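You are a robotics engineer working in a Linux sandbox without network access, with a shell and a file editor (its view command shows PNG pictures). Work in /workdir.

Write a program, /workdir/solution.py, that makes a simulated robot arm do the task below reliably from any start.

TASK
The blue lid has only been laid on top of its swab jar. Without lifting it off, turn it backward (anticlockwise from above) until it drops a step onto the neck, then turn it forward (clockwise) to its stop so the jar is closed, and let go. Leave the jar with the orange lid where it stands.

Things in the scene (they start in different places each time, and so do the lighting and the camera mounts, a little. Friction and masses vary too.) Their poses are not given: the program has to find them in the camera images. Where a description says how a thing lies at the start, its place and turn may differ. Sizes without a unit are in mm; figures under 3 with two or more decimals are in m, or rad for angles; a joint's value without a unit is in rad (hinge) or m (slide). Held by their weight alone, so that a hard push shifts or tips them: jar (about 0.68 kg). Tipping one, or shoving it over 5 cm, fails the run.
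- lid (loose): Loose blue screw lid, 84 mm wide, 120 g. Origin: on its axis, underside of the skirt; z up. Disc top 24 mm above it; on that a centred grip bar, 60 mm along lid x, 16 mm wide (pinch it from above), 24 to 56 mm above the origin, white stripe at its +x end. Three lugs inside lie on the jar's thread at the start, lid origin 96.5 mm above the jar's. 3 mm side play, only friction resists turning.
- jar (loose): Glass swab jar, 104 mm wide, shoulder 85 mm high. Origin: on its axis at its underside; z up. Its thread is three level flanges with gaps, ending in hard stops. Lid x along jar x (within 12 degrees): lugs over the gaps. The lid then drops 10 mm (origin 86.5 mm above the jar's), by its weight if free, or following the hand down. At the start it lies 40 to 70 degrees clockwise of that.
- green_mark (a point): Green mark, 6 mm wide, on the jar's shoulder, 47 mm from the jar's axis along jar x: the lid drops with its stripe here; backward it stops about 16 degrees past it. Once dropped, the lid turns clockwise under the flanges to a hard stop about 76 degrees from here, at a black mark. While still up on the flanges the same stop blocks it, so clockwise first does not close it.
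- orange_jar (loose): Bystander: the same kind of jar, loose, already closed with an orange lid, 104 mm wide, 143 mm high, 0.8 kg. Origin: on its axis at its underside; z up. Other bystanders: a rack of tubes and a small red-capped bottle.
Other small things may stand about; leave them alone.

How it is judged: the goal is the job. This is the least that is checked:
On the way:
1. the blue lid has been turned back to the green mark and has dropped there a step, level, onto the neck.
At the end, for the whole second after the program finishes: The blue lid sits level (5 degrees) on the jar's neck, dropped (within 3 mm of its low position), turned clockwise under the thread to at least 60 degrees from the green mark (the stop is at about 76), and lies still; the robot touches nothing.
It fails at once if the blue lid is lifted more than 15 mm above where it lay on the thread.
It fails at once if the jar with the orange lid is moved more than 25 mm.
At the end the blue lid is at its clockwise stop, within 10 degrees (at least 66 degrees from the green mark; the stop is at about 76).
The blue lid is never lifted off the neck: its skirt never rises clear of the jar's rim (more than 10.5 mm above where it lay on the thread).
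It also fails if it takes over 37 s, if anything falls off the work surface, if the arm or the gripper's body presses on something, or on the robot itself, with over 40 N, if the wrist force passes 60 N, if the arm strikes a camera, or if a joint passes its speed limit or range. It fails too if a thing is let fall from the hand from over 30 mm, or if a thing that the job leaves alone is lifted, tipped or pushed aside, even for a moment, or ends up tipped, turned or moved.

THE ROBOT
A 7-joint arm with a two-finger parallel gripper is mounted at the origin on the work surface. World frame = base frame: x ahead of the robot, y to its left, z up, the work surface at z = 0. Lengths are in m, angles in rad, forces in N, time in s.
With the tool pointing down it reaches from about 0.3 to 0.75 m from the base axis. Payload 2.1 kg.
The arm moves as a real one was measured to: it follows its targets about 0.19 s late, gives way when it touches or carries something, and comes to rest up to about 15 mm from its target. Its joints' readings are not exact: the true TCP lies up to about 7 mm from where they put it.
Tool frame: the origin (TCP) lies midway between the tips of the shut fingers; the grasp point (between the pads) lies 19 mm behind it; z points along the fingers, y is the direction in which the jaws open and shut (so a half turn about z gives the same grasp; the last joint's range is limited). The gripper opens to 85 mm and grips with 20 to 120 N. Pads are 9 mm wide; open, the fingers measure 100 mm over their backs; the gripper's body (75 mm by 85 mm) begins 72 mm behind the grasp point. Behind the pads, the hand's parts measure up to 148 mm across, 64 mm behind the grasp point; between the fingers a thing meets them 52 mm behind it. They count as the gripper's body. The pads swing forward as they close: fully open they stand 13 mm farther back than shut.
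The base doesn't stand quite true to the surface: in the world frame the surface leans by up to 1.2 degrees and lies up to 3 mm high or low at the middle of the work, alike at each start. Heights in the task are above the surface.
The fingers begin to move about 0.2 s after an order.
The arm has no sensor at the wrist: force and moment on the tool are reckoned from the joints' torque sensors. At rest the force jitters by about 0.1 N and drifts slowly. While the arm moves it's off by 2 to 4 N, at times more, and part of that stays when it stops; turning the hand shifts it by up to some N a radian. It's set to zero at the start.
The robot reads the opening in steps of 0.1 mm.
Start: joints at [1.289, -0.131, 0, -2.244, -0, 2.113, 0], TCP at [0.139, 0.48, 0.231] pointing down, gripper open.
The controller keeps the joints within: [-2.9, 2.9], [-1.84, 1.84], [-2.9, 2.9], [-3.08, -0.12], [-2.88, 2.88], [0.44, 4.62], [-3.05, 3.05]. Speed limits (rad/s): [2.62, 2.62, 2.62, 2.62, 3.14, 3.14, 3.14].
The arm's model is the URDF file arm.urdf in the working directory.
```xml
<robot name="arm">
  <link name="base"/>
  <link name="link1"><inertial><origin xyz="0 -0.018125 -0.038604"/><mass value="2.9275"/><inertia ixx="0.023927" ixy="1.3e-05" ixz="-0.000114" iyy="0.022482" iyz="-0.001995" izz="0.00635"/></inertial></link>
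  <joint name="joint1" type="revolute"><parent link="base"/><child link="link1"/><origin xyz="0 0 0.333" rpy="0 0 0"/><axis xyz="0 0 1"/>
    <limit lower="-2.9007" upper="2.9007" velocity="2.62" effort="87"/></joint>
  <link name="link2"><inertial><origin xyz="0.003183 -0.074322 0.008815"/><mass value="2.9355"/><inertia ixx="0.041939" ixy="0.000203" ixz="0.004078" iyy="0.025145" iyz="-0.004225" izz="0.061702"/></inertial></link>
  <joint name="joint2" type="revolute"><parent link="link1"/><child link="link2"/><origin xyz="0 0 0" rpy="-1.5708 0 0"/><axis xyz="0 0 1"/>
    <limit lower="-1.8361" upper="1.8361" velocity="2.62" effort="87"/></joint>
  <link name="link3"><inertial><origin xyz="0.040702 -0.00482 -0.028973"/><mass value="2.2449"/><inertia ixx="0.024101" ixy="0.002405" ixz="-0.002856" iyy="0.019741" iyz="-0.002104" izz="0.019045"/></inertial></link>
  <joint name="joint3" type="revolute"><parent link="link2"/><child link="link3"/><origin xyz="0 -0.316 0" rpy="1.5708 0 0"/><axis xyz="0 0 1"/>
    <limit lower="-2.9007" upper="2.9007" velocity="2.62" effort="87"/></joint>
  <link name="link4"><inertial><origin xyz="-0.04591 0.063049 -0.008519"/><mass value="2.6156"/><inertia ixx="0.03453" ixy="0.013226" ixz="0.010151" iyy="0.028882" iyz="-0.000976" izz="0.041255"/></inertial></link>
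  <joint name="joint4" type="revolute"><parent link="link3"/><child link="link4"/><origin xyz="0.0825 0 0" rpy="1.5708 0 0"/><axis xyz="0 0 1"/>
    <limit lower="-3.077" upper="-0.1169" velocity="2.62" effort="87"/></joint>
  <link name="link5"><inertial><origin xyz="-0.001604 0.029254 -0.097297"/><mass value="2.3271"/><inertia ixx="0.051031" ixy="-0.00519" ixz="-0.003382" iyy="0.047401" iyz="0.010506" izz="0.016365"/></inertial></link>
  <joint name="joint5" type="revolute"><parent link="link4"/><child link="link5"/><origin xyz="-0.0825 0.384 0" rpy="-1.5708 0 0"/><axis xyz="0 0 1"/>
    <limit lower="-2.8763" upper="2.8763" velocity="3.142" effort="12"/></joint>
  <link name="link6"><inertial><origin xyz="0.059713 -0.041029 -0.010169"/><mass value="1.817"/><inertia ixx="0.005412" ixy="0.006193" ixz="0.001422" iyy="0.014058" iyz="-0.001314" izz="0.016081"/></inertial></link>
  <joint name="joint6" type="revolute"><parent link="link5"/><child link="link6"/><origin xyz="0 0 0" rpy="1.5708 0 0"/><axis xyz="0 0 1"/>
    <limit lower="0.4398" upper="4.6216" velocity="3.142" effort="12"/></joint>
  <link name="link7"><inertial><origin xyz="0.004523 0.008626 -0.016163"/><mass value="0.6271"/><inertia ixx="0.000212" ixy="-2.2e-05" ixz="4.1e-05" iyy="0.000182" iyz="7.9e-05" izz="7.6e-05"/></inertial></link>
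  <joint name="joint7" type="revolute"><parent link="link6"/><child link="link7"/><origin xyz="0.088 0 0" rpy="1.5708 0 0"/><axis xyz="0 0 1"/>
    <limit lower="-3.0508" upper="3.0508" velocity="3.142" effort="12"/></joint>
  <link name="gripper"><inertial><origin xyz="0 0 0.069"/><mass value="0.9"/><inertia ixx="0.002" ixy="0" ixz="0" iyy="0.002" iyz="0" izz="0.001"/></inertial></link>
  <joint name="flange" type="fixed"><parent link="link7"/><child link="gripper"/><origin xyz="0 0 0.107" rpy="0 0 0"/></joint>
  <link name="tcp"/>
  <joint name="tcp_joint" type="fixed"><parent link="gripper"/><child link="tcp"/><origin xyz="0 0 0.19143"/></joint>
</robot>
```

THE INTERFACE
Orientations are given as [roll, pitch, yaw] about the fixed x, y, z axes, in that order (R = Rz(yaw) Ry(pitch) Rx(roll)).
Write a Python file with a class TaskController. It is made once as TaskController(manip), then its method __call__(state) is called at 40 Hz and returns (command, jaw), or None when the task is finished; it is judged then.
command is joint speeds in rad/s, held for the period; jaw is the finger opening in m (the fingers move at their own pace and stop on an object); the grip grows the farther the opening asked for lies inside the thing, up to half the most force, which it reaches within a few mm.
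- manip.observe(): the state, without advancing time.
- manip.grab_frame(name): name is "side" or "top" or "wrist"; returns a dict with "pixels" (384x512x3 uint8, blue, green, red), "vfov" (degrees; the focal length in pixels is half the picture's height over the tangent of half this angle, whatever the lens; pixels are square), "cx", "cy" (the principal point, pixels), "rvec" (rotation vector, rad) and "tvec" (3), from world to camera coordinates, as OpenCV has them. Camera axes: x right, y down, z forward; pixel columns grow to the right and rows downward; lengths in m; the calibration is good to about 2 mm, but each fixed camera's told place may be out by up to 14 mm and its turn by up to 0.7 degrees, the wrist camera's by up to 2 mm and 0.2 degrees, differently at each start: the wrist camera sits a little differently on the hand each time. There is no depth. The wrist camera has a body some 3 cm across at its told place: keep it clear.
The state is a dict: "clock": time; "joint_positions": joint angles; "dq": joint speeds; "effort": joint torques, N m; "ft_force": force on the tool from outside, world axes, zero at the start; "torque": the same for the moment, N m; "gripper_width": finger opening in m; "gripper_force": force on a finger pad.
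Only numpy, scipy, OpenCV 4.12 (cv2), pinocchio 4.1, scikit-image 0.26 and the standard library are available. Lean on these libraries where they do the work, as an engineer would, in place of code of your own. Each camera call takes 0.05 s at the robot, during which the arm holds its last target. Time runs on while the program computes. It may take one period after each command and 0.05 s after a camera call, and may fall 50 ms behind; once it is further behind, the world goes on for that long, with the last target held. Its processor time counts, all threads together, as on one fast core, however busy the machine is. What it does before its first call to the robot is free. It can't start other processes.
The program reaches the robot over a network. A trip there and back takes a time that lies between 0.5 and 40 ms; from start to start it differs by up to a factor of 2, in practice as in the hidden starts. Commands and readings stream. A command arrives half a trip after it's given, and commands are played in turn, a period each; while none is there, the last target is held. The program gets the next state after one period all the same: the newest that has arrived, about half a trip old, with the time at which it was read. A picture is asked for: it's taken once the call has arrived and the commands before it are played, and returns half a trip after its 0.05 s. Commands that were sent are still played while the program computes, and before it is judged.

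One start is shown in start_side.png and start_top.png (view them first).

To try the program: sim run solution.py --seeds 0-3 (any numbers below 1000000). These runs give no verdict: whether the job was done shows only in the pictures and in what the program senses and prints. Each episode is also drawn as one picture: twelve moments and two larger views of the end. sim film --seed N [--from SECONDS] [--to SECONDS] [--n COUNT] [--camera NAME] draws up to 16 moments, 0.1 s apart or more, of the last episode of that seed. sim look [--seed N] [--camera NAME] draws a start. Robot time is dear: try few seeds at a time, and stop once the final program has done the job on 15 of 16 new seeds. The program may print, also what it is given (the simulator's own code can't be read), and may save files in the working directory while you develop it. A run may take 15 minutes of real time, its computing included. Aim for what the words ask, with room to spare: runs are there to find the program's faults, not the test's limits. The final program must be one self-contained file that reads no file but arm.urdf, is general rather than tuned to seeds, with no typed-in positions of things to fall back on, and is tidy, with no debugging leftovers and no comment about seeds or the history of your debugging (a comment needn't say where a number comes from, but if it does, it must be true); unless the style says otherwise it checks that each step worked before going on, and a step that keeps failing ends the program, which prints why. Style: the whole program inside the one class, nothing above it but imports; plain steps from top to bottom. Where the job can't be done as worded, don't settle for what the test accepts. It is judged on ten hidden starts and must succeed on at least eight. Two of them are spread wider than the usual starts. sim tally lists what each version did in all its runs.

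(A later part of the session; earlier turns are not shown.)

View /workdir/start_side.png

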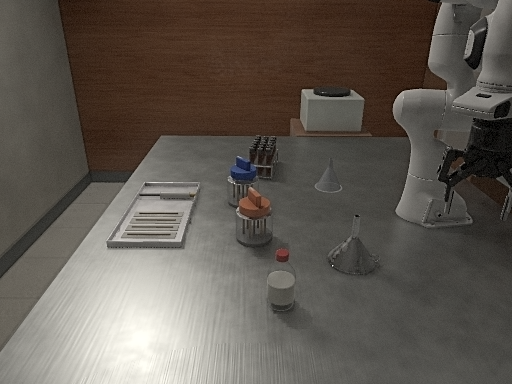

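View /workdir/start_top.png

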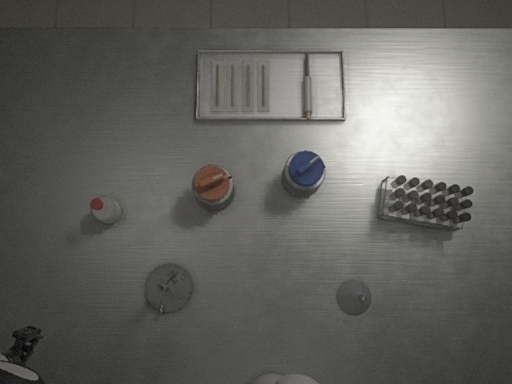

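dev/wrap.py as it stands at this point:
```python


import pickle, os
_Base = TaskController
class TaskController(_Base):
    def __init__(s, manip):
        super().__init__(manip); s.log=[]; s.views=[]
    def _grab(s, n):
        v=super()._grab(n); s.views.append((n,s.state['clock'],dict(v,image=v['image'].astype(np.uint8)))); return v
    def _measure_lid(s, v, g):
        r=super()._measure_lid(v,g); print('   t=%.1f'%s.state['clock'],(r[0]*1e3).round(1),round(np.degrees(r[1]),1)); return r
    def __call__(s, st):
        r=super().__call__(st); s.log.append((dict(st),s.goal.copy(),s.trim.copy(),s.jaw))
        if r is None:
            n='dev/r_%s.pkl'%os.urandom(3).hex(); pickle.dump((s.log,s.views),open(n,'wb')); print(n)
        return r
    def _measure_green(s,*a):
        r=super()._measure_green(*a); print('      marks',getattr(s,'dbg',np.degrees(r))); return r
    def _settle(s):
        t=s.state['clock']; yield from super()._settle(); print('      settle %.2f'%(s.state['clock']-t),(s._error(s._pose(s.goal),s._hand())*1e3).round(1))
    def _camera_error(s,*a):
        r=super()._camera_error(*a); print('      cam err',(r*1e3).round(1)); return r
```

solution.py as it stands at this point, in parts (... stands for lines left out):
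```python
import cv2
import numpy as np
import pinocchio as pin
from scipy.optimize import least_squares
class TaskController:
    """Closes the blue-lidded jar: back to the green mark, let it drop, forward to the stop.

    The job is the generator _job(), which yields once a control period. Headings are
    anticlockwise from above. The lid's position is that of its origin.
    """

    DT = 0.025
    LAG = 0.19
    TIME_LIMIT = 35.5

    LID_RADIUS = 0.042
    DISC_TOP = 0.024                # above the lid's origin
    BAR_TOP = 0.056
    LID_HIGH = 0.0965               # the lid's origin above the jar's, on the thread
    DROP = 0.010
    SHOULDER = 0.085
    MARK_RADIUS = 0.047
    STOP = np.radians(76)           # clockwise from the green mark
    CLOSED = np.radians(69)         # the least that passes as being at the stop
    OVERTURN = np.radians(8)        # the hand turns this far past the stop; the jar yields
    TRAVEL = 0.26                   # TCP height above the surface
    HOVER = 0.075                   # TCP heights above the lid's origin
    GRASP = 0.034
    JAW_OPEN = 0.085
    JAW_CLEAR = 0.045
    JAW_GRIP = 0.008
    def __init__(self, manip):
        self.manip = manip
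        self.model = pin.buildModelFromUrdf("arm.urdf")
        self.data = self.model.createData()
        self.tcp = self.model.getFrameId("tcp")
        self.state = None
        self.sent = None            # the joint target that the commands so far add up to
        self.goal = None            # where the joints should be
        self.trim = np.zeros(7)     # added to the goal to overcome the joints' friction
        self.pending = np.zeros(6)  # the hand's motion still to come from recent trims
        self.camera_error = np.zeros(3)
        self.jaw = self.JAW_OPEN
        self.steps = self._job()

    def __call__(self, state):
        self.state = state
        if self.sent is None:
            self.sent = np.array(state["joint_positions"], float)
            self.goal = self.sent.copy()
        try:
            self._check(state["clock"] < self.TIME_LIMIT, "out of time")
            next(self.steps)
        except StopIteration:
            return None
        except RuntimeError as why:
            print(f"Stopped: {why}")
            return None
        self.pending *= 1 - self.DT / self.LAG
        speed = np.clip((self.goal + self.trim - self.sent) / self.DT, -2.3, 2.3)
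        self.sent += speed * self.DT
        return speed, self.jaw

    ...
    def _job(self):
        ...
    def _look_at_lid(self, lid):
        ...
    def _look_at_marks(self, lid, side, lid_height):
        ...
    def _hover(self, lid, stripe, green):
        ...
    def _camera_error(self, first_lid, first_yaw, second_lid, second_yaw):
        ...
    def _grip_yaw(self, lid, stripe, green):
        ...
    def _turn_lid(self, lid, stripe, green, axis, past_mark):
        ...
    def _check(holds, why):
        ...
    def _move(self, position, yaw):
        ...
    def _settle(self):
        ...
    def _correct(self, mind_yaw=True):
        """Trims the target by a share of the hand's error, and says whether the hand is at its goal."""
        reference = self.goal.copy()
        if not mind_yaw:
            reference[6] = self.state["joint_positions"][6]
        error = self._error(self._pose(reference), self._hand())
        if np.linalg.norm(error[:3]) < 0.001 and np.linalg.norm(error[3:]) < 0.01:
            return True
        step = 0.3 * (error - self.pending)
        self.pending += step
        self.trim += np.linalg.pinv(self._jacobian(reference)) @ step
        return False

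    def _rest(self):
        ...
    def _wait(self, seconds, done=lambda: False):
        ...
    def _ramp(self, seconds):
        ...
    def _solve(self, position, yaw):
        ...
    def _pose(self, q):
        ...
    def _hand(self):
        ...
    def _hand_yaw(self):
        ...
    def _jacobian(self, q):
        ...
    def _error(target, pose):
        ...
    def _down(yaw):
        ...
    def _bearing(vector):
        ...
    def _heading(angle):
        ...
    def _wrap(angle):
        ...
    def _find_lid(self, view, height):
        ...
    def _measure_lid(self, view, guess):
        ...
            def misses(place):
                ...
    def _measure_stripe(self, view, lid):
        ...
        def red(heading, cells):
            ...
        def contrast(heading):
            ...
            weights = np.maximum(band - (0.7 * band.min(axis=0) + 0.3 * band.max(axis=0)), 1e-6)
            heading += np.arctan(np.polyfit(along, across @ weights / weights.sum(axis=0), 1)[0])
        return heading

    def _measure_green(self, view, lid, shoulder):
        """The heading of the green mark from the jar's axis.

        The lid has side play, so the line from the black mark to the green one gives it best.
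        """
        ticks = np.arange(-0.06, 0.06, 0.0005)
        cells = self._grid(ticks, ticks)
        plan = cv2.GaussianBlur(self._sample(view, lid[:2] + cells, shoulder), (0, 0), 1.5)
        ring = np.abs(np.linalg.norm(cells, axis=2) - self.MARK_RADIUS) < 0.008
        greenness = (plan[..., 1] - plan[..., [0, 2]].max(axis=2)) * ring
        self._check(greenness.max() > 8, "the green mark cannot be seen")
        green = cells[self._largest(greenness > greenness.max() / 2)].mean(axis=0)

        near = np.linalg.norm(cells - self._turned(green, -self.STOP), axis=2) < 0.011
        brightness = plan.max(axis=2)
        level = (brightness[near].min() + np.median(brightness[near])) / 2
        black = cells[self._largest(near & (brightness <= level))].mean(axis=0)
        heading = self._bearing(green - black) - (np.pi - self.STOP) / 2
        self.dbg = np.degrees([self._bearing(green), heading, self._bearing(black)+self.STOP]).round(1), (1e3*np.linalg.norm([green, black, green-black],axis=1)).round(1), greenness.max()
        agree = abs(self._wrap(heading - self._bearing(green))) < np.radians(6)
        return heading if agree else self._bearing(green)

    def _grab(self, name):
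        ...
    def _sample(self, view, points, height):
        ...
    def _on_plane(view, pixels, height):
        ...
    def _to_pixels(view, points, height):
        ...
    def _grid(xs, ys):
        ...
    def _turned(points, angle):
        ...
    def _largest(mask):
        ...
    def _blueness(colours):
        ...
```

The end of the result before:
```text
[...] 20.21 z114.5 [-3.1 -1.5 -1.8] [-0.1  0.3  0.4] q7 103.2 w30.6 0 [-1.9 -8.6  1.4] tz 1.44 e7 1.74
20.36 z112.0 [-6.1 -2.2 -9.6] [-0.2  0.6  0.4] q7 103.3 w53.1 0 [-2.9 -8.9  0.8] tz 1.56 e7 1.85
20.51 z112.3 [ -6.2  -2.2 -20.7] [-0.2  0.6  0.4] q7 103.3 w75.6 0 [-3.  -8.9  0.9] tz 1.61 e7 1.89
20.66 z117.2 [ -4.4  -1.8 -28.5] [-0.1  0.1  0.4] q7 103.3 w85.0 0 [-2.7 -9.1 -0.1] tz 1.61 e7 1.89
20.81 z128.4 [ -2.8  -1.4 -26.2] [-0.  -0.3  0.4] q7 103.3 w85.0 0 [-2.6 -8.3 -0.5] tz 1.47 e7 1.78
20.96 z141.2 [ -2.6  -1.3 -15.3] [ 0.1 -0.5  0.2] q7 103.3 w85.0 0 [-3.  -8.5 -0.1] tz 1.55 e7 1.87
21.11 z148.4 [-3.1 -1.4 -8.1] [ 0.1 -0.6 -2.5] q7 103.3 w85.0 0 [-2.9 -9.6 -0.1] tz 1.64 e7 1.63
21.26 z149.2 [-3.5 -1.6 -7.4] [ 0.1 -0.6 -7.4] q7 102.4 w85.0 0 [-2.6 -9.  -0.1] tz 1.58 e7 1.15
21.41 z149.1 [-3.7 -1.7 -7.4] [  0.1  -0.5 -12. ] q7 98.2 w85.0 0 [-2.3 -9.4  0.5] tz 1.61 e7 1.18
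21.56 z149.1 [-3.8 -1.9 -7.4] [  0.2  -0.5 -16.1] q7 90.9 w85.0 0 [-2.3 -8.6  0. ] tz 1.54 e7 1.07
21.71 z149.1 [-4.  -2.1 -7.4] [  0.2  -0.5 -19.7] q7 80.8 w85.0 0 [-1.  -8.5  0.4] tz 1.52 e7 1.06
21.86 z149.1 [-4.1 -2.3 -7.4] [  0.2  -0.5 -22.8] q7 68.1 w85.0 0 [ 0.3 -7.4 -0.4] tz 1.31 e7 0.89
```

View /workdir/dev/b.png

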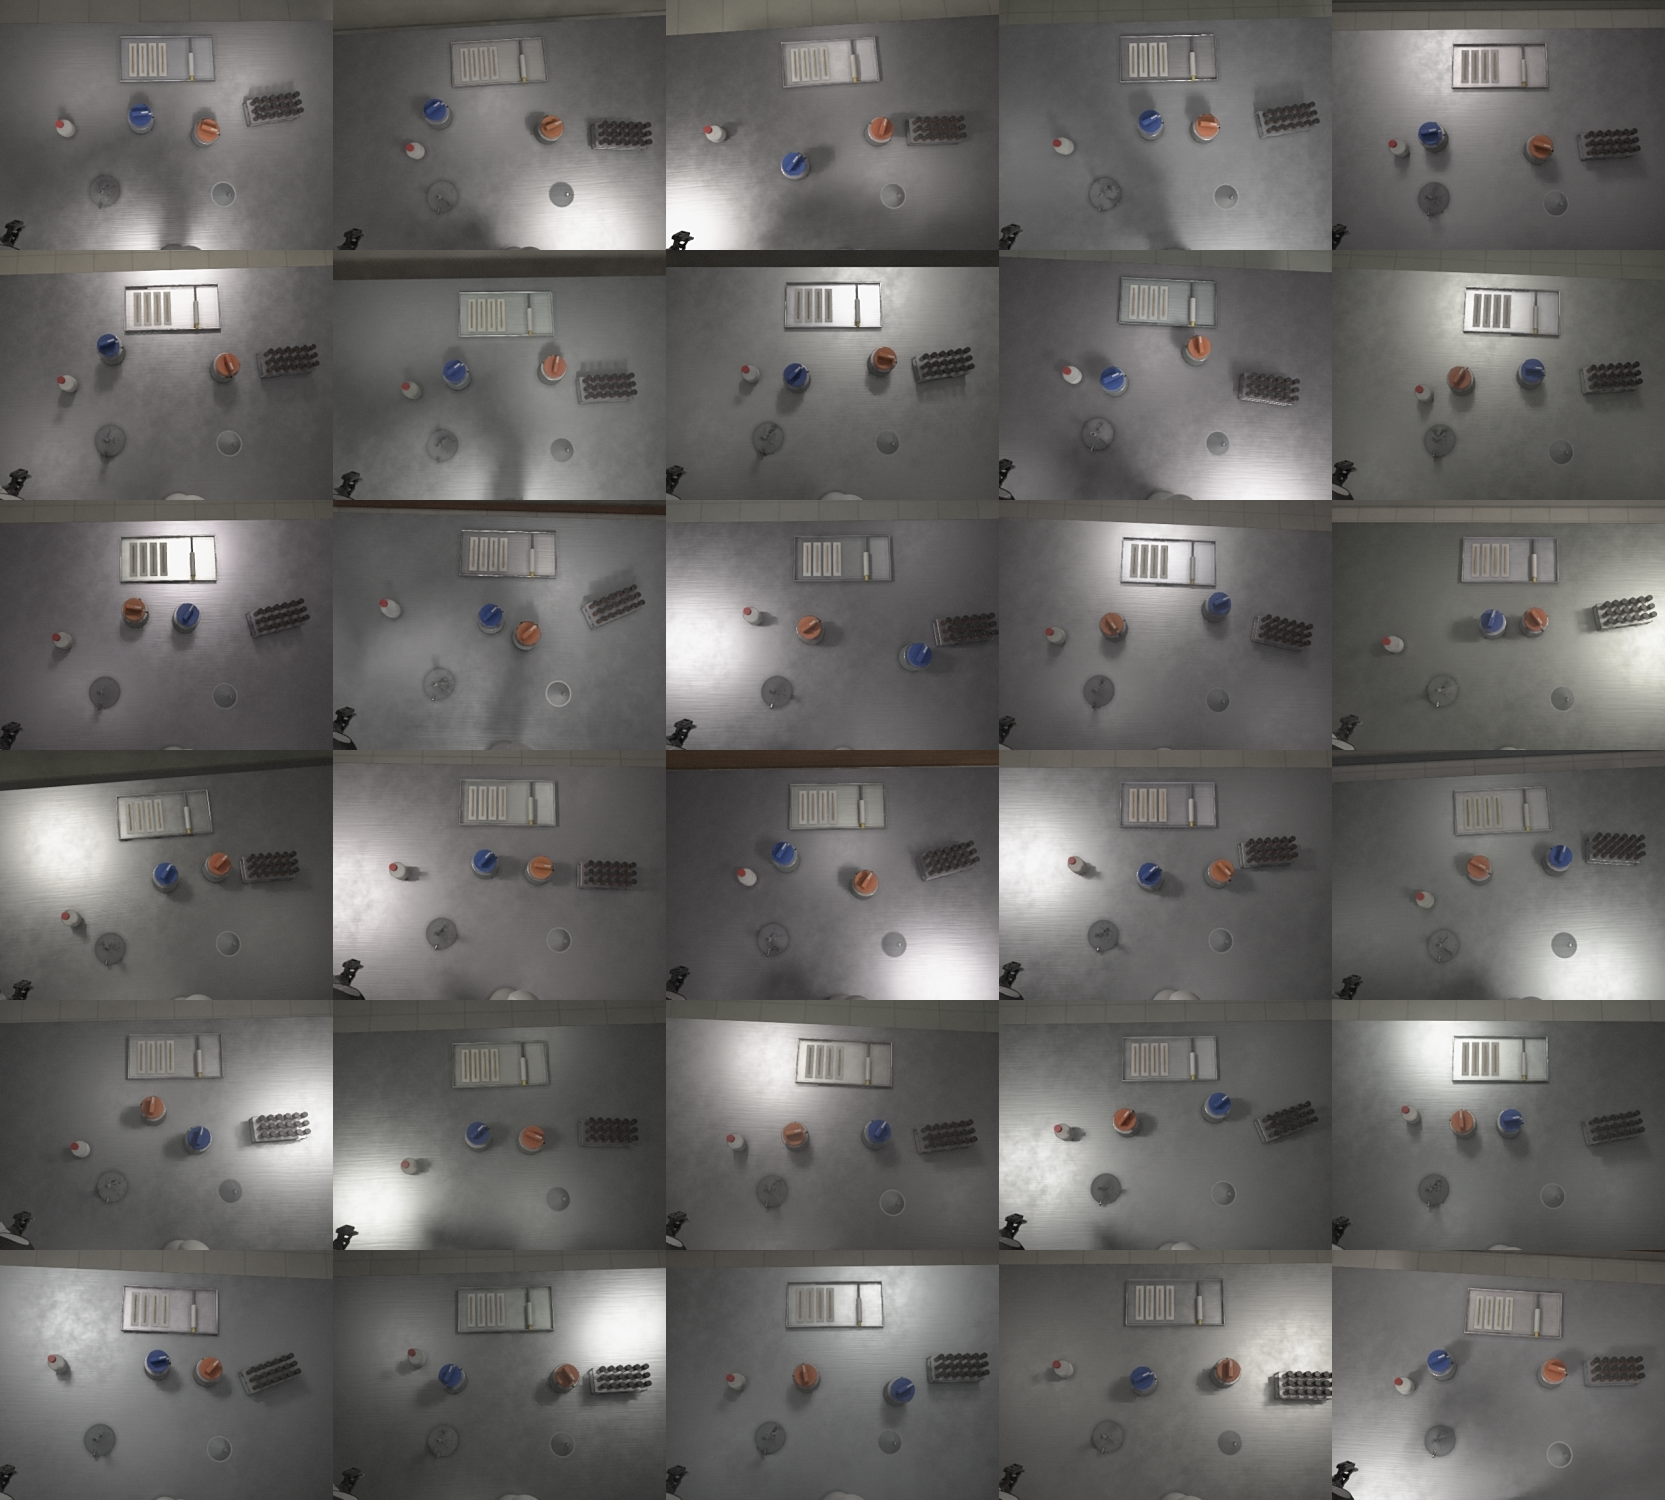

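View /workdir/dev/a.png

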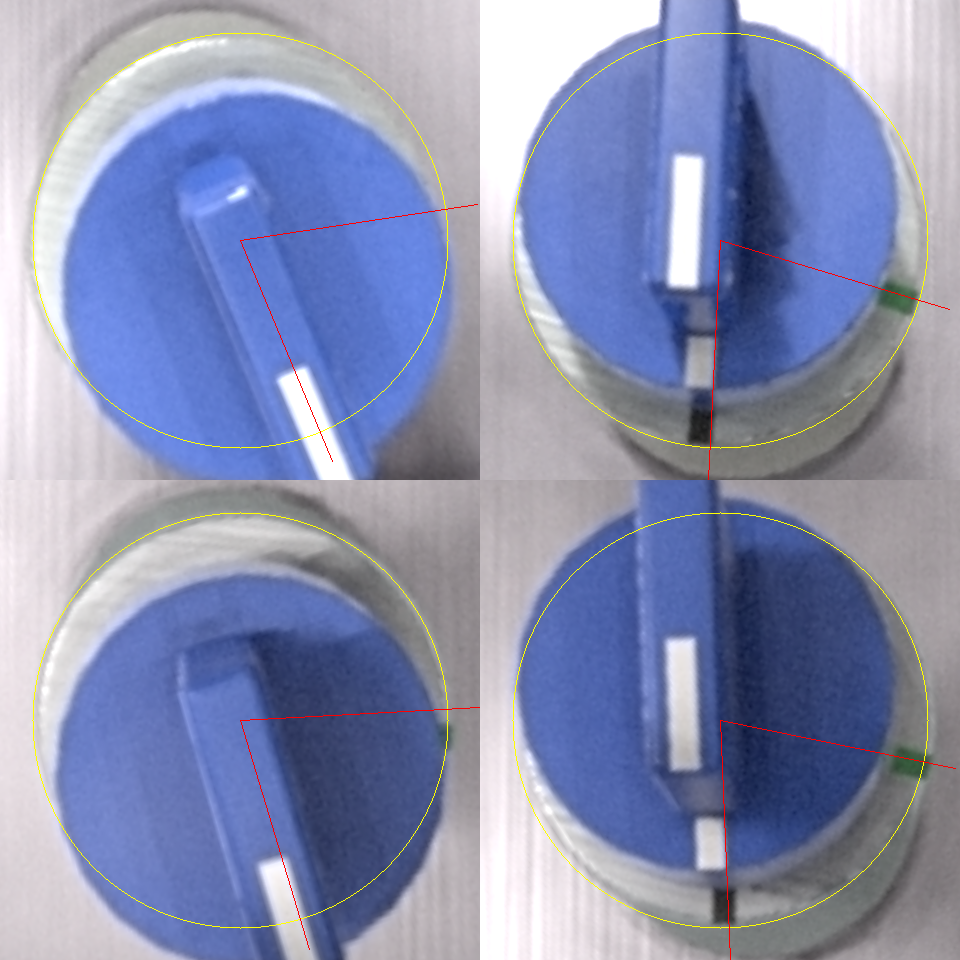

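```bash
cd /workdir; python - <<'E'
import pickle,glob,numpy as np
for f in ['02bbcf','0889b7','33712d','5c99e4']:
    log,_=pickle.load(open('dev/r_%s.pkl'%f,'rb')); print(np.abs([l[2] for l in log]).max(0).round(3))
import re
s=open('solution.py').read()
def rep(a,b):
    global s
    assert s.count(a)==1,a
    s=s.replace(a,b)
s=re.sub(r"        self.dbg = .*\n","",s)
rep("        self.trim += np.linalg.pinv(self._jacobian(reference)) @ step\n","        self.trim = np.clip(self.trim + np.linalg.pinv(self._jacobian(reference)) @ step, -0.045, 0.045)\n")
rep('''            self._check(state["clock"] < self.TIME_LIMIT, "out of time")
''','''            self._check(self.stopping or state["clock"] < self.TIME_LIMIT, "out of time")
''')
rep('''            print(f"Stopped: {why}")
            return None
''','''            print(f"Stopped: {why}")
            self.stopping, self.jaw, self.steps = True, self.JAW_OPEN, self._wait(0.4)
''')
rep("        self.steps = self._job()\n","        self.stopping = False       # a step has failed: the hand lets go and the program ends\n        self.steps = self._job()\n")
rep('''        greenness = (plan[..., 1] - plan[..., [0, 2]].max(axis=2)) * ring
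        self._check(greenness.max() > 8,''','''        greenness = plan[..., 1] - plan[..., [0, 2]].max(axis=2)
        greenness = (greenness - max(np.percentile(greenness[ring], 90), 0)) * ring
        self._check(greenness.max() > 5,''')
rep("The lid has side play, so the line from the black mark to the green one gives it best.\n","The lid has side play, so the line from the black mark to the green one gives it best.\n        If that is far from the green mark's heading from the lid, the black one was mistaken.\n")
rep("    LAG = 0.19\n","    LAG = 0.19                      # the arm follows its targets this late\n")
open('solution.py','w').write(s)
E
sed -n 1,200p solution.py; sim run solution.py --seeds 200-205
```

```text
[0.007 0.025 0.004 0.028 0.02  0.024 0.026]
[0.008 0.026 0.005 0.027 0.023 0.028 0.008]
[0.009 0.026 0.005 0.028 0.022 0.024 0.012]
[0.008 0.026 0.006 0.032 0.024 0.027 0.012]
import cv2
import numpy as np
import pinocchio as pin
from scipy.optimize import least_squares


class TaskController:
    """Closes the blue-lidded jar: back to the green mark, let it drop, forward to the stop.

    The job is the generator _job(), which yields once a control period. Headings are
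    anticlockwise from above. The lid's position is that of its origin.
    """

    DT = 0.025
    LAG = 0.19                      # the arm follows its targets this late
    TIME_LIMIT = 35.5

    LID_RADIUS = 0.042
    DISC_TOP = 0.024                # above the lid's origin
    BAR_TOP = 0.056
    LID_HIGH = 0.0965               # the lid's origin above the jar's, on the thread
    DROP = 0.010
    SHOULDER = 0.085
    MARK_RADIUS = 0.047
    STOP = np.radians(76)           # clockwise from the green mark
    CLOSED = np.radians(69)         # the least that passes as being at the stop
    OVERTURN = np.radians(8)        # the hand turns this far past the stop; the jar yields

    TRAVEL = 0.26                   # TCP height above the surface
    HOVER = 0.075                   # TCP heights above the lid's origin
    GRASP = 0.034
    JAW_OPEN = 0.085
    JAW_CLEAR = 0.045
    JAW_GRIP = 0.008

    def __init__(self, manip):
        self.manip = manip
        self.model = pin.buildModelFromUrdf("arm.urdf")
        self.data = self.model.createData()
        self.tcp = self.model.getFrameId("tcp")
        self.state = None
        self.sent = None            # the joint target that the commands so far add up to
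        self.goal = None            # where the joints should be
        self.trim = np.zeros(7)     # added to the goal to overcome the joints' friction
        self.pending = np.zeros(6)  # the hand's motion still to come from recent trims
        self.camera_error = np.zeros(3)
        self.jaw = self.JAW_OPEN
        self.stopping = False       # a step has failed: the hand lets go and the program ends
        self.steps = self._job()

    def __call__(self, state):
        self.state = state
        if self.sent is None:
            self.sent = np.array(state["joint_positions"], float)
            self.goal = self.sent.copy()
        try:
            self._check(self.stopping or state["clock"] < self.TIME_LIMIT, "out of time")
            next(self.steps)
        except StopIteration:
            return None
        except RuntimeError as why:
            print(f"Stopped: {why}")
            self.stopping, self.jaw, self.steps = True, self.JAW_OPEN, self._wait(0.4)
        self.pending *= 1 - self.DT / self.LAG
        speed = np.clip((self.goal + self.trim - self.sent) / self.DT, -2.3, 2.3)
        self.sent += speed * self.DT
        return speed, self.jaw

    # ------------------------------------------------------------------ the job

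    def _job(self):
        # 1. Find the lid from the top camera, then look at it from high above.
        lid = self._find_lid(self._grab("top"), self.LID_HIGH)
        yield from self._move([*self._hand().translation[:2], self.TRAVEL], self._hand_yaw())
        yield from self._move([*lid[:2], self.TRAVEL], self._bearing(lid))
        lid, stripe = yield from self._look_at_lid(lid)

        # 2. Find the marks, which lie to either side of the stripe.
        lid, stripe, green = yield from self._look_at_marks(lid, stripe + np.radians(17), self.LID_HIGH)
        print(f"The lid lies {np.degrees(self._wrap(green - stripe)):.1f} deg from the green mark")
        self._check(np.radians(25) < self._wrap(green - stripe) < np.radians(85),
                    "the green mark is not where it should be beside the stripe")

        # 3. Line the hand up with the bar. The two views also show how the camera sits on the hand.
        first_lid, first_yaw = lid, self._hand_yaw()
        lid, stripe = yield from self._hover(lid, stripe, green)
        self.camera_error = self._camera_error(first_lid, first_yaw, lid, self._hand_yaw())
        lid = lid - self._hand().rotation @ self.camera_error
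        axis, on_thread = lid[:2], lid[2]

        # 4. Turn back to the green mark and let go, so that the lid drops.
        for past_mark in np.radians([3, 10, -5]):
            yield from self._turn_lid(lid, stripe, green, axis, past_mark)
            lid, stripe = yield from self._look_at_lid(lid)
            print(f"Turned back to {np.degrees(self._wrap(green - stripe)):.1f} deg, "
                  f"{1000 * (on_thread - lid[2]):.1f} mm lower")
            if on_thread - lid[2] > 0.7 * self.DROP:
                break
        else:
            raise RuntimeError("the lid does not drop at the green mark")

        # 5. Turn forward to the stop, let go, and check against the marks.
        for attempt in range(2):
            if attempt:
                self._check(self.state["clock"] < self.TIME_LIMIT - 9,
                            "the lid is short of its stop, with no time to turn it again")
                lid, stripe = yield from self._hover(lid, stripe, green)
                axis = lid[:2]
            yield from self._turn_lid(lid, stripe, green, axis, -self.STOP - self.OVERTURN)
            lid, stripe, green = yield from self._look_at_marks(
                lid, green - self.STOP / 2, self.LID_HIGH - self.DROP)
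            turned = self._wrap(green - stripe)
            print(f"Turned forward to {np.degrees(turned):.1f} deg, {1000 * (on_thread - lid[2]):.1f} mm lower")
            self._check(on_thread - lid[2] > 0.5 * self.DROP, "the lid is back up on the thread")
            if turned > self.CLOSED:
                print("The jar is closed")
                return
        raise RuntimeError("the lid does not reach its stop")

    def _look_at_lid(self, lid):
        """The lid's position and its stripe's heading, seen once the arm is at rest."""
        yield from self._rest()
        return self._measure_lid(self._grab("wrist"), lid)

    def _look_at_marks(self, lid, side, lid_height):
        """As _look_at_lid, with the green mark's heading too.

        The lid hides the far side of the shoulder, so the hand swings the camera, which
        sits on the tool's -x side, round to the marks' side, by the shortest turn that does it.
        """
        wrists = np.linspace(-2.9, 2.9, 200)
        wrists = wrists[np.abs(self._wrap(self._bearing(lid) - wrists + np.pi - side)) < np.radians(16)]
        wrist = wrists[np.argmin(np.abs(wrists - self.goal[6]))]
        yield from self._move(lid + [0, 0, self.HOVER], self._bearing(lid) - wrist)
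        yield from self._rest()
        view = self._grab("wrist")
        lid, stripe = self._measure_lid(view, lid)
        return lid, stripe, self._measure_green(view, lid, lid[2] - lid_height + self.SHOULDER)

    def _hover(self, lid, stripe, green):
        """Lines the hand up just above the bar and measures the lid from there."""
        yield from self._move(lid + [0, 0, self.HOVER], self._grip_yaw(lid, stripe, green))
        return (yield from self._look_at_lid(lid))

    def _camera_error(self, first_lid, first_yaw, second_lid, second_yaw):
        """The error in the camera's told place, along the tool's axes, from two sightings of the lid.

        It turns with the hand while the lid stays put. Damping keeps it small if the yaws are alike.
        """
        turn = (self._down(second_yaw) - self._down(first_yaw))[:2]
        return np.linalg.solve(turn.T @ turn + 0.15 * np.eye(3), turn.T @ (second_lid - first_lid)[:2])

    def _grip_yaw(self, lid, stripe, green):
        """Of the two ways round to hold the bar, the one that keeps the last joint mid-range."""
        return stripe if np.cos(green - self.STOP / 2 - self._bearing(lid)) > 0 else stripe + np.pi

    def _turn_lid(self, lid, stripe, green, axis, past_mark):
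        """From just above the lid: pinch the bar, turn it to past_mark from green, let go and rise."""
        yaw = self._grip_yaw(lid, stripe, green)
        turn = self._wrap(green + past_mark - stripe)
        self.jaw = self.JAW_CLEAR
        yield from self._move(lid + [0, 0, self.GRASP], yaw)
        yield from self._settle()

        self.jaw = self.JAW_GRIP
        yield from self._wait(1.2, lambda: self.state["gripper_force"] > 40)
        width = self.state["gripper_width"]
        self._check(0.010 < width < 0.020, f"the fingers closed to {1000 * width:.1f} mm, not on the bar")

        # An off-centre lid meets its stop early, so the hand holds it on the jar's axis.
        self.goal = self._solve([*axis, self._hand().translation[2]], yaw)
        yield from self._wait(0.15)
        start, force = self.goal[6], np.array(self.state["ft_force"])
        for share in self._ramp(0.4 + abs(turn) / 0.8):
            if np.linalg.norm(self.state["ft_force"] - force) > 25:
                print("The lid is binding; letting go")
                break
            self.goal[6] = start - share * turn
            self._correct(mind_yaw=False)
            yield
        yield from self._rest()

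        self.jaw = self.JAW_OPEN
        yield from self._wait(1.2, lambda: self.state["gripper_width"] > 0.030)
        self._check(self.state["gripper_width"] > 0.030, "the fingers do not open")
        yield from self._move([*axis, lid[2] + self.HOVER], yaw + start - self.goal[6])

    @staticmethod
    def _check(holds, why):
        if not holds:
            raise RuntimeError(why)

    # ------------------------------------------------------------------ motion

    def _move(self, position, yaw):
        """Brings the hand, pointing down, to a position and a yaw."""
        start, end = self.goal.copy(), self._solve(position, yaw)
        distance = np.linalg.norm(self._pose(end).translation - self._pose(start).translation)
        for share in self._ramp(0.3 + max(2.0 * np.sqrt(distance), np.abs(end - start).max() / 1.55)):
            self.goal = start + share * (end - start)
seed 200: ran (24.63 s)
  peaks (forces smoothed over 0.04 s; joint_speed as a share of its limit): {'wrist_N': 5.06, 'joint_speed': 0.66}
  printed:
    The lid lies 66.1 deg from the green mark
    Turned back to 3.9 deg, 9.8 mm lower
    Turned forward to 73.8 deg, 10.1 mm lower
    The jar is closed
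seed 201: ran (24.91 s)
  peaks (forces smoothed over 0.04 s; joint_speed as a share of its limit): {'wrist_N': 4.63, 'joint_speed': 0.66}
  printed:
    The lid lies 63.0 deg from the green mark
    Turned back to -0.7 deg, 9.8 mm lower
    Turned forward to 72.3 deg, 10.0 mm lower
    The jar is closed
seed 202: ran (23.01 s)
  peaks (forces smoothed over 0.04 s; joint_speed as a share of its limit): {'wrist_N': 5.67, 'joint_speed': 0.65}
  printed:
    The lid lies 54.0 deg from the green mark
    Turned back to -1.6 deg, 9.6 mm lower
    Turned forward to 72.2 deg, 10.8 mm lower
    The jar is closed
seed 203: ran (23.26 s)
  peaks (forces smoothed over 0.04 s; joint_speed as a share of its limit): {'wrist_N': 5.36, 'joint_speed': 0.66}
  printed:
    The lid lies 47.8 deg from the green mark
    Turned back to -1.1 deg, 9.4 mm lower
    Turned forward to 71.8 deg, 9.7 mm lower
    The jar is closed
seed 204: ran (23.98 s)
  peaks (forces smoothed over 0.04 s; joint_speed as a share of its limit): {'wrist_N': 5.23, 'joint_speed': 0.65}
  printed:
    The lid lies 64.2 deg from the green mark
    Turned back to 1.5 deg, 11.4 mm lower
    Turned forward to 74.8 deg, 10.5 mm lower
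    The jar is closed
seed 205: ran (24.08 s)
  peaks (forces smoothed over 0.04 s; joint_speed as a share of its limit): {'wrist_N': 4.63, 'joint_speed': 0.66}
  printed:
    The lid lies 55.7 deg from the green mark
    Turned back to 1.4 deg, 11.0 mm lower
    Turned forward to 74.3 deg, 9.9 mm lower
    The jar is closed
seed 200 drawn, picture: /workdir/pics/film_22_200.png
seed 201 drawn, picture: /workdir/pics/film_22_201.png
seed 202 drawn, picture: /workdir/pics/film_22_202.png
seed 203 drawn, picture: /workdir/pics/film_22_203.png
seed 204 drawn, picture: /workdir/pics/film_22_204.png
seed 205 drawn, picture: /workdir/pics/film_22_205.png
6 run
```

```bash
cd /workdir; sim run solution.py --seeds 206-210 | grep -v drawn; sim run solution.py --seeds 211-215 | grep -v drawn
```

View /workdir/pics/film_22_204.png

```text
seed 206: ran (24.23 s)
  peaks (forces smoothed over 0.04 s; joint_speed as a share of its limit): {'wrist_N': 5.11, 'joint_speed': 0.66}
  printed:
    The lid lies 43.1 deg from the green mark
    Turned back to 3.7 deg, 10.6 mm lower
    Turned forward to 74.3 deg, 10.7 mm lower
    The jar is closed
seed 207: ran (24.11 s)
  peaks (forces smoothed over 0.04 s; joint_speed as a share of its limit): {'wrist_N': 4.9, 'joint_speed': 0.66}
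  printed:
    The lid lies 51.2 deg from the green mark
    Turned back to 1.7 deg, 10.3 mm lower
    Turned forward to 74.3 deg, 9.1 mm lower
    The jar is closed
seed 208: ran (24.41 s)
  peaks (forces smoothed over 0.04 s; joint_speed as a share of its limit): {'wrist_N': 5.42, 'joint_speed': 0.66}
  printed:
    The lid lies 66.3 deg from the green mark
    Turned back to -0.5 deg, 10.3 mm lower
    Turned forward to 74.7 deg, 10.2 mm lower
    The jar is closed
seed 209: ran (24.53 s)
  peaks (forces smoothed over 0.04 s; joint_speed as a share of its limit): {'wrist_N': 5.74, 'joint_speed': 0.65}
  printed:
    The lid lies 65.9 deg from the green mark
    Turned back to 0.3 deg, 11.5 mm lower
    Turned forward to 73.1 deg, 11.3 mm lower
    The jar is closed
seed 210: ran (24.77 s)
  peaks (forces smoothed over 0.04 s; joint_speed as a share of its limit): {'wrist_N': 4.63, 'joint_speed': 0.65}
  printed:
    The lid lies 42.1 deg from the green mark
    Turned back to -1.6 deg, 9.7 mm lower
    Turned forward to 74.1 deg, 8.0 mm lower
    The jar is closed
5 run
seed 211: ran (24.94 s)
  peaks (forces smoothed over 0.04 s; joint_speed as a share of its limit): {'wrist_N': 5.49, 'joint_speed': 0.66}
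  printed:
    The lid lies 53.4 deg from the green mark
    Turned back to -0.0 deg, 10.3 mm lower
    Turned forward to 73.0 deg, 10.4 mm lower
    The jar is closed
seed 212: ran (22.61 s)
  peaks (forces smoothed over 0.04 s; joint_speed as a share of its limit): {'wrist_N': 4.84, 'joint_speed': 0.64}
  printed:
    The lid lies 51.5 deg from the green mark
    Turned back to -2.6 deg, 10.8 mm lower
    Turned forward to 73.0 deg, 10.2 mm lower
    The jar is closed
seed 213: ran (25.74 s)
  peaks (forces smoothed over 0.04 s; joint_speed as a share of its limit): {'wrist_N': 4.53, 'joint_speed': 0.66}
  printed:
    The lid lies 59.8 deg from the green mark
    Turned back to -3.3 deg, 11.0 mm lower
    Turned forward to 74.1 deg, 9.6 mm lower
    The jar is closed
seed 214: ran (24.46 s)
  peaks (forces smoothed over 0.04 s; joint_speed as a share of its limit): {'wrist_N': 5.47, 'joint_speed': 0.66}
  printed:
    The lid lies 42.8 deg from the green mark
    Turned back to -3.4 deg, 9.3 mm lower
    Turned forward to 72.8 deg, 9.4 mm lower
    The jar is closed
seed 215: ran (24.71 s)
  peaks (forces smoothed over 0.04 s; joint_speed as a share of its limit): {'wrist_N': 4.9, 'joint_speed': 0.66}
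  printed:
    The lid lies 59.0 deg from the green mark
    Turned back to 0.2 deg, 11.4 mm lower
    Turned forward to 72.1 deg, 10.2 mm lower
    The jar is closed
5 run
```

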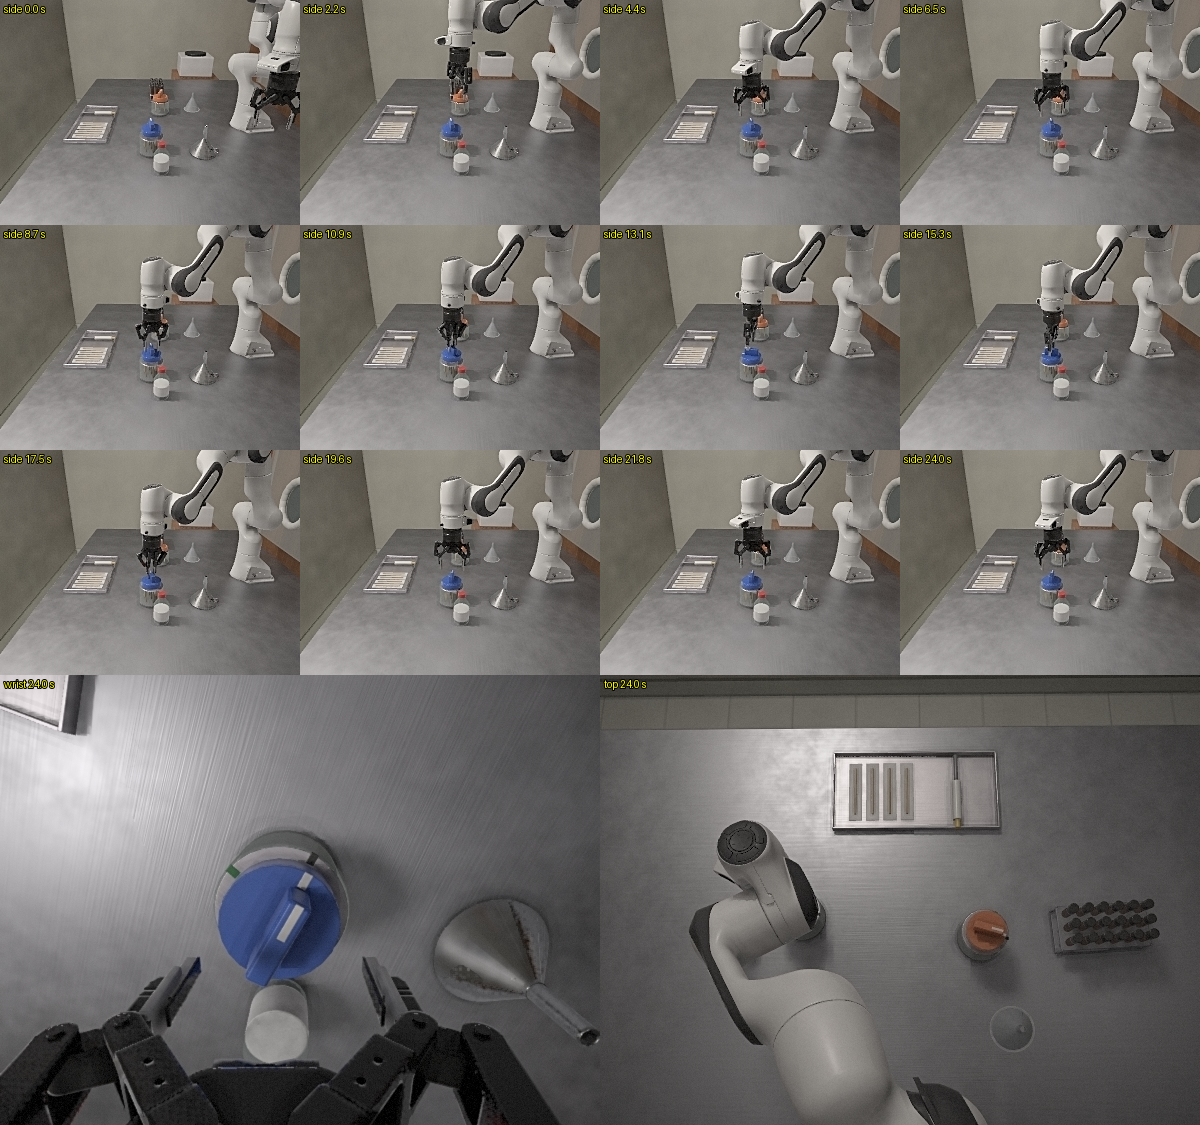

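```bash
cd /workdir; python - <<'E'
import cv2,glob,numpy as np
looks=open('dev/looks').read().split(); W=[];T=[]
for s in range(200,216):
    im=cv2.imread(glob.glob('pics/film_*_%d.png'%s)[-1]); w=im[800:1040,160:420].copy()
    cv2.putText(w,str(s),(2,14),0,.5,(0,255,255)); W.append(cv2.resize(w,(400,370)))
    e=cv2.resize(im[675:,600:],(400,300),interpolation=cv2.INTER_AREA); b=cv2.resize(cv2.imread(looks[s-200]),(400,300),interpolation=cv2.INTER_AREA)
    T.append(cv2.addWeighted(e,.65,b,.65,0))
for n,L in (('a',W),('b',T)): cv2.imwrite('dev/%s.png'%n,np.vstack([np.hstack(L[i:i+4]) for i in range(0,16,4)]))
E
sim tally; grep -n "dbg\|seed" solution.py; rm -f dbg.py explore.py
```

View /workdir/dev/a.png

View /workdir/dev/b.png

```text
version 1, explore.py: 2 runs, on seeds 1-2; peak wrist force 2 N, highest fall 0 mm, largest shift of a thing to be left alone 0 mm
version 2, dbg.py: 2 runs, on seeds 1-2; peak wrist force 5 N, highest fall 4 mm, largest shift of a thing to be left alone 0 mm
version 3, dbg.py: 3 runs, on seeds 1-3; peak wrist force 5 N, highest fall 4 mm, largest shift of a thing to be left alone 0 mm
version 4, dbg.py: 4 runs, on seeds 1-4; peak wrist force 5 N, highest fall 4 mm, largest shift of a thing to be left alone 0 mm
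version 5, dbg.py: 1 runs, on seeds 3; peak wrist force 4 N, highest fall 2 mm, largest shift of a thing to be left alone 0 mm
version 6, dbg.py: 4 runs, on seeds 3-6; peak wrist force 6 N, highest fall 4 mm, largest shift of a thing to be left alone 0 mm
version 7, solution.py as it stands: 16 runs, on seeds 200-215; peak wrist force 6 N, highest fall 4 mm, largest shift of a thing to be left alone 0 mm
```

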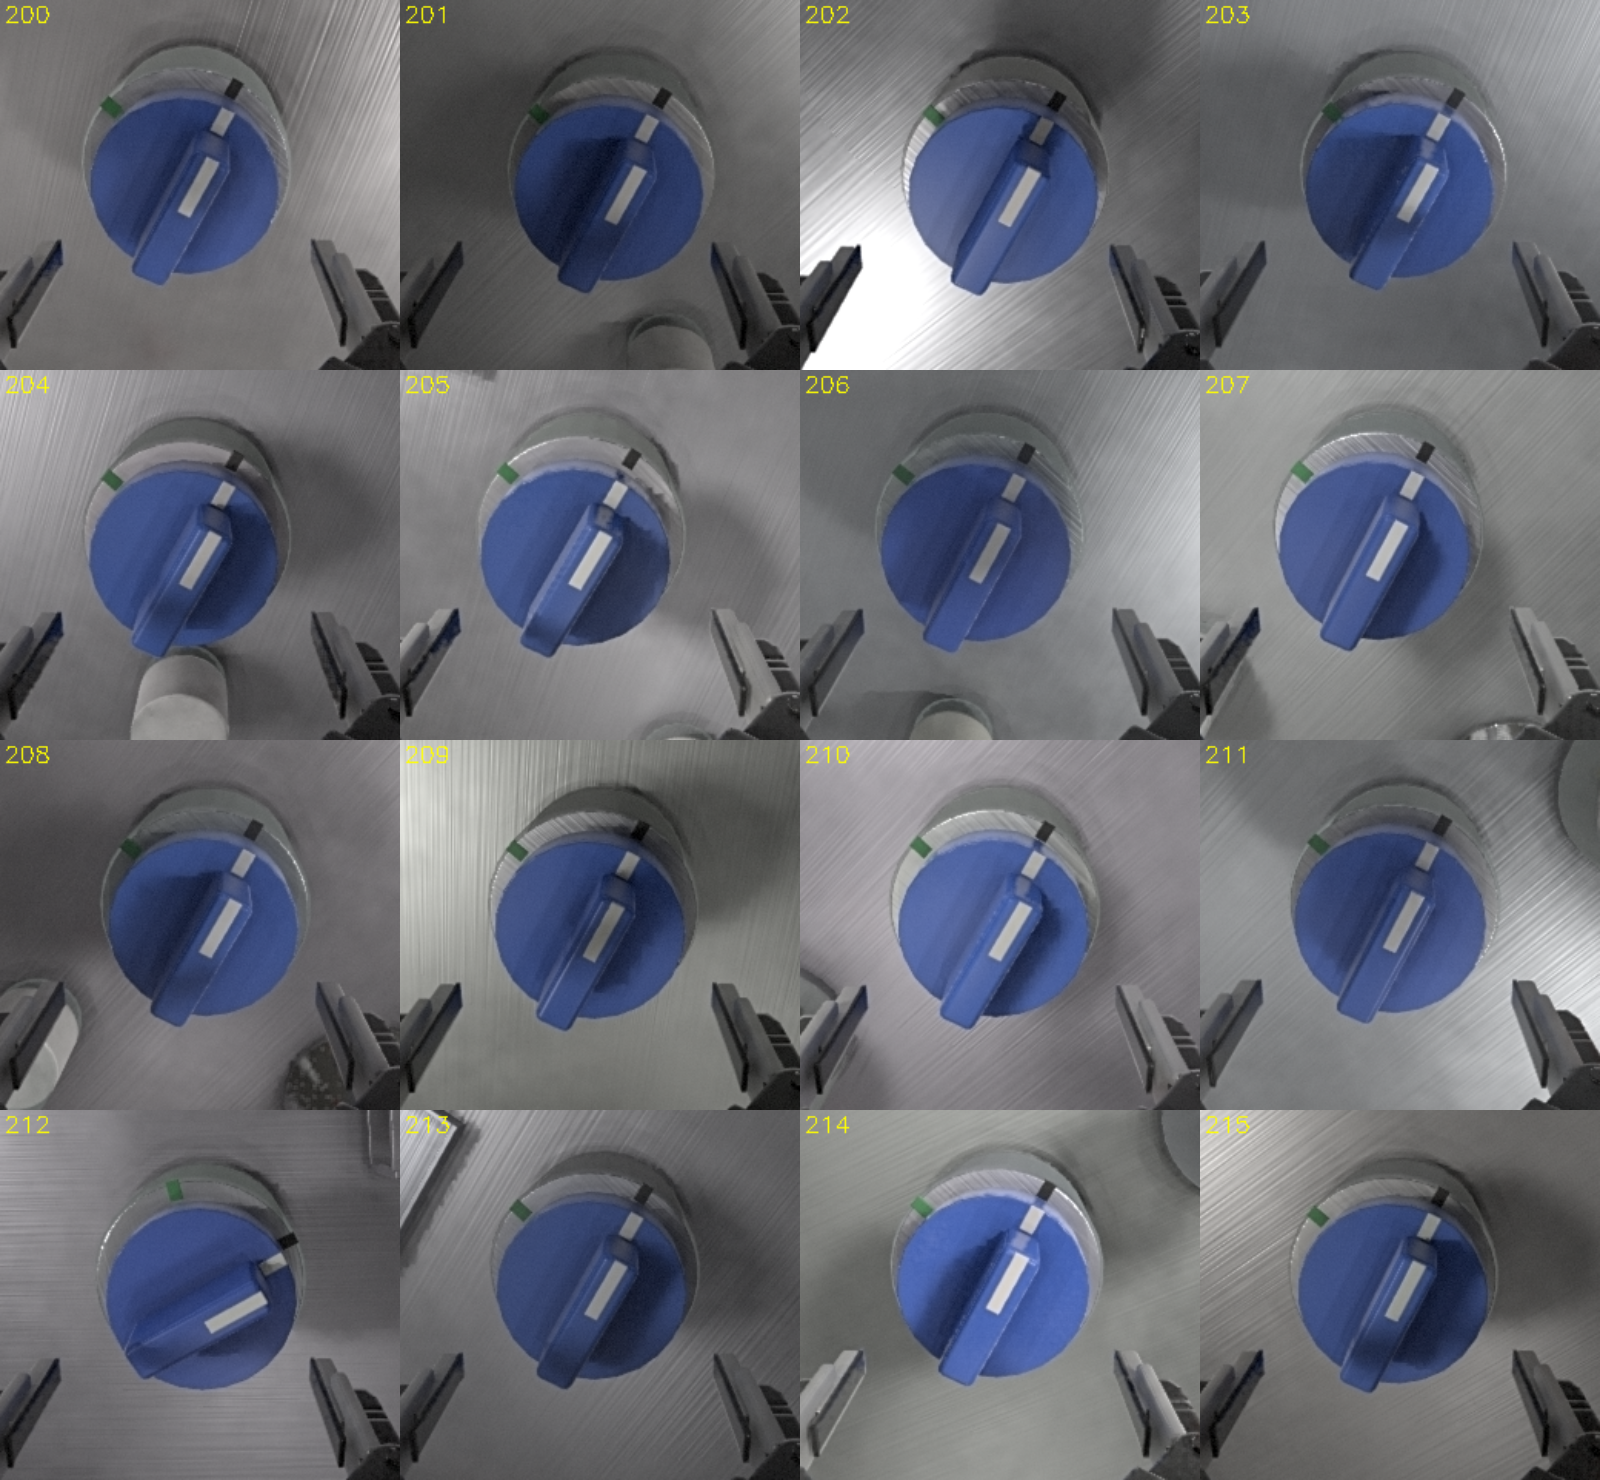

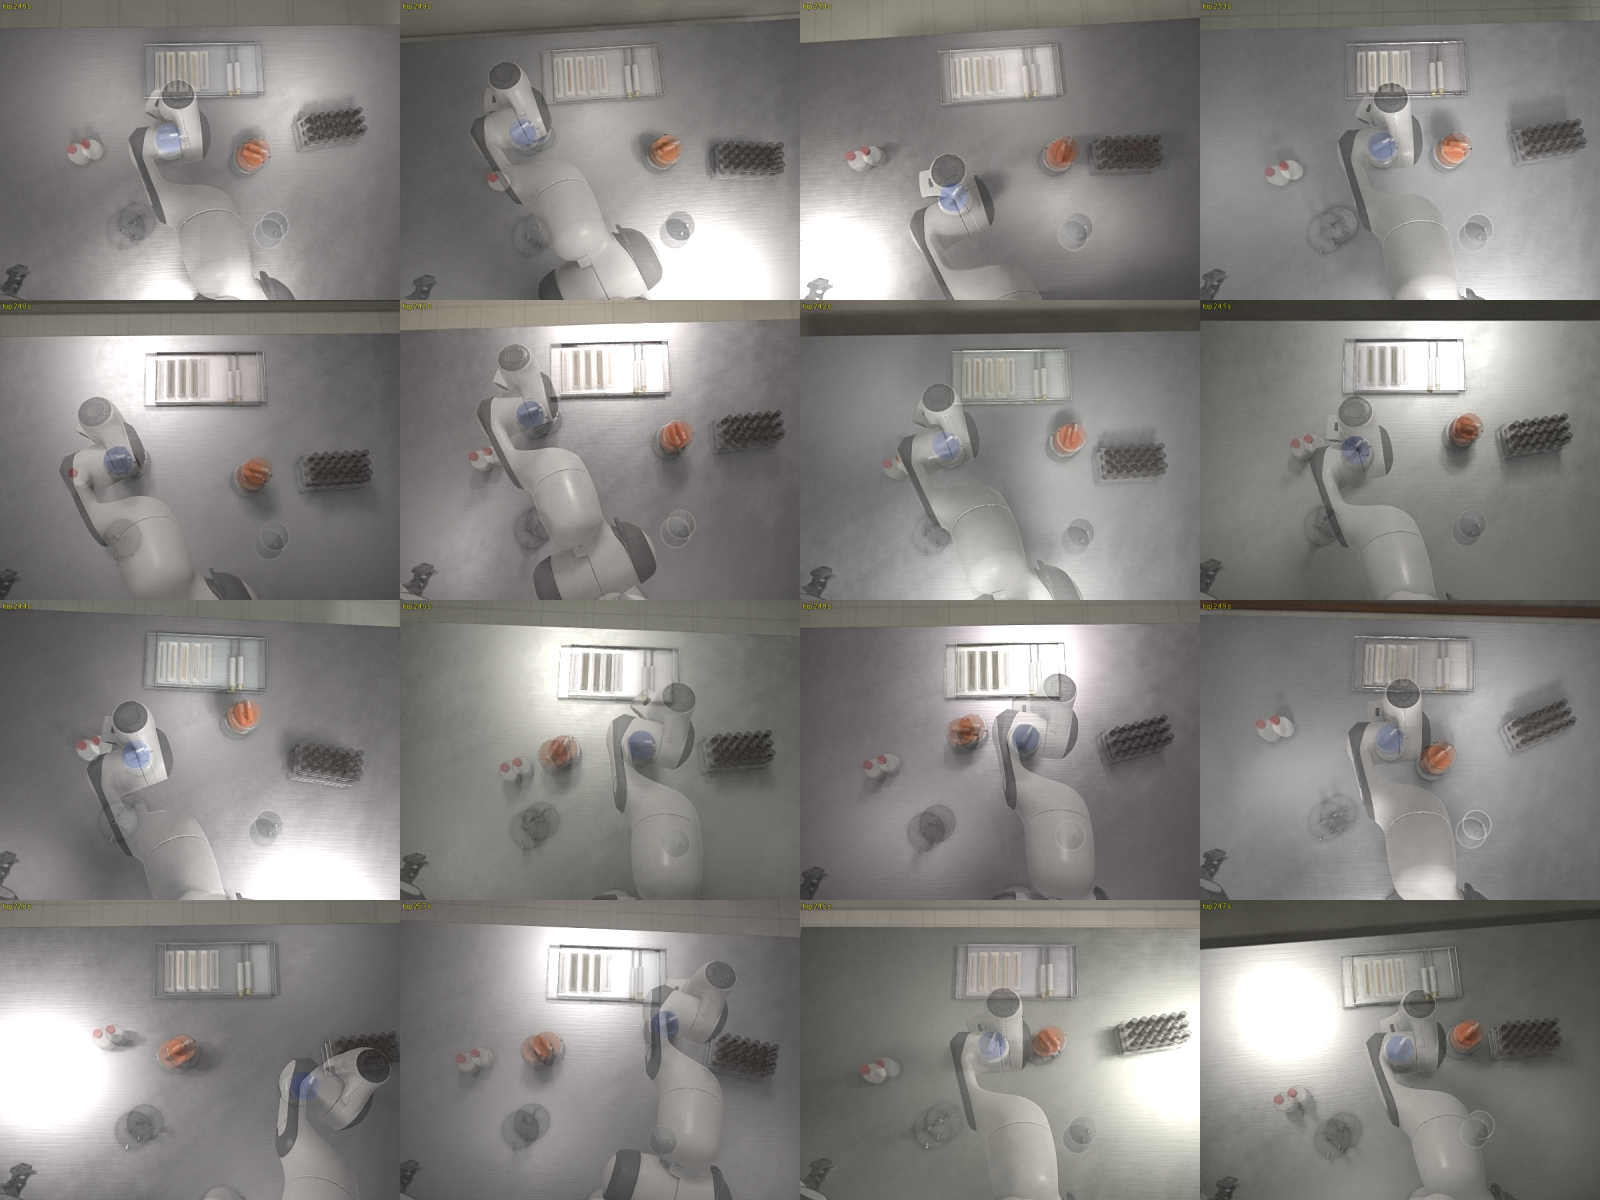

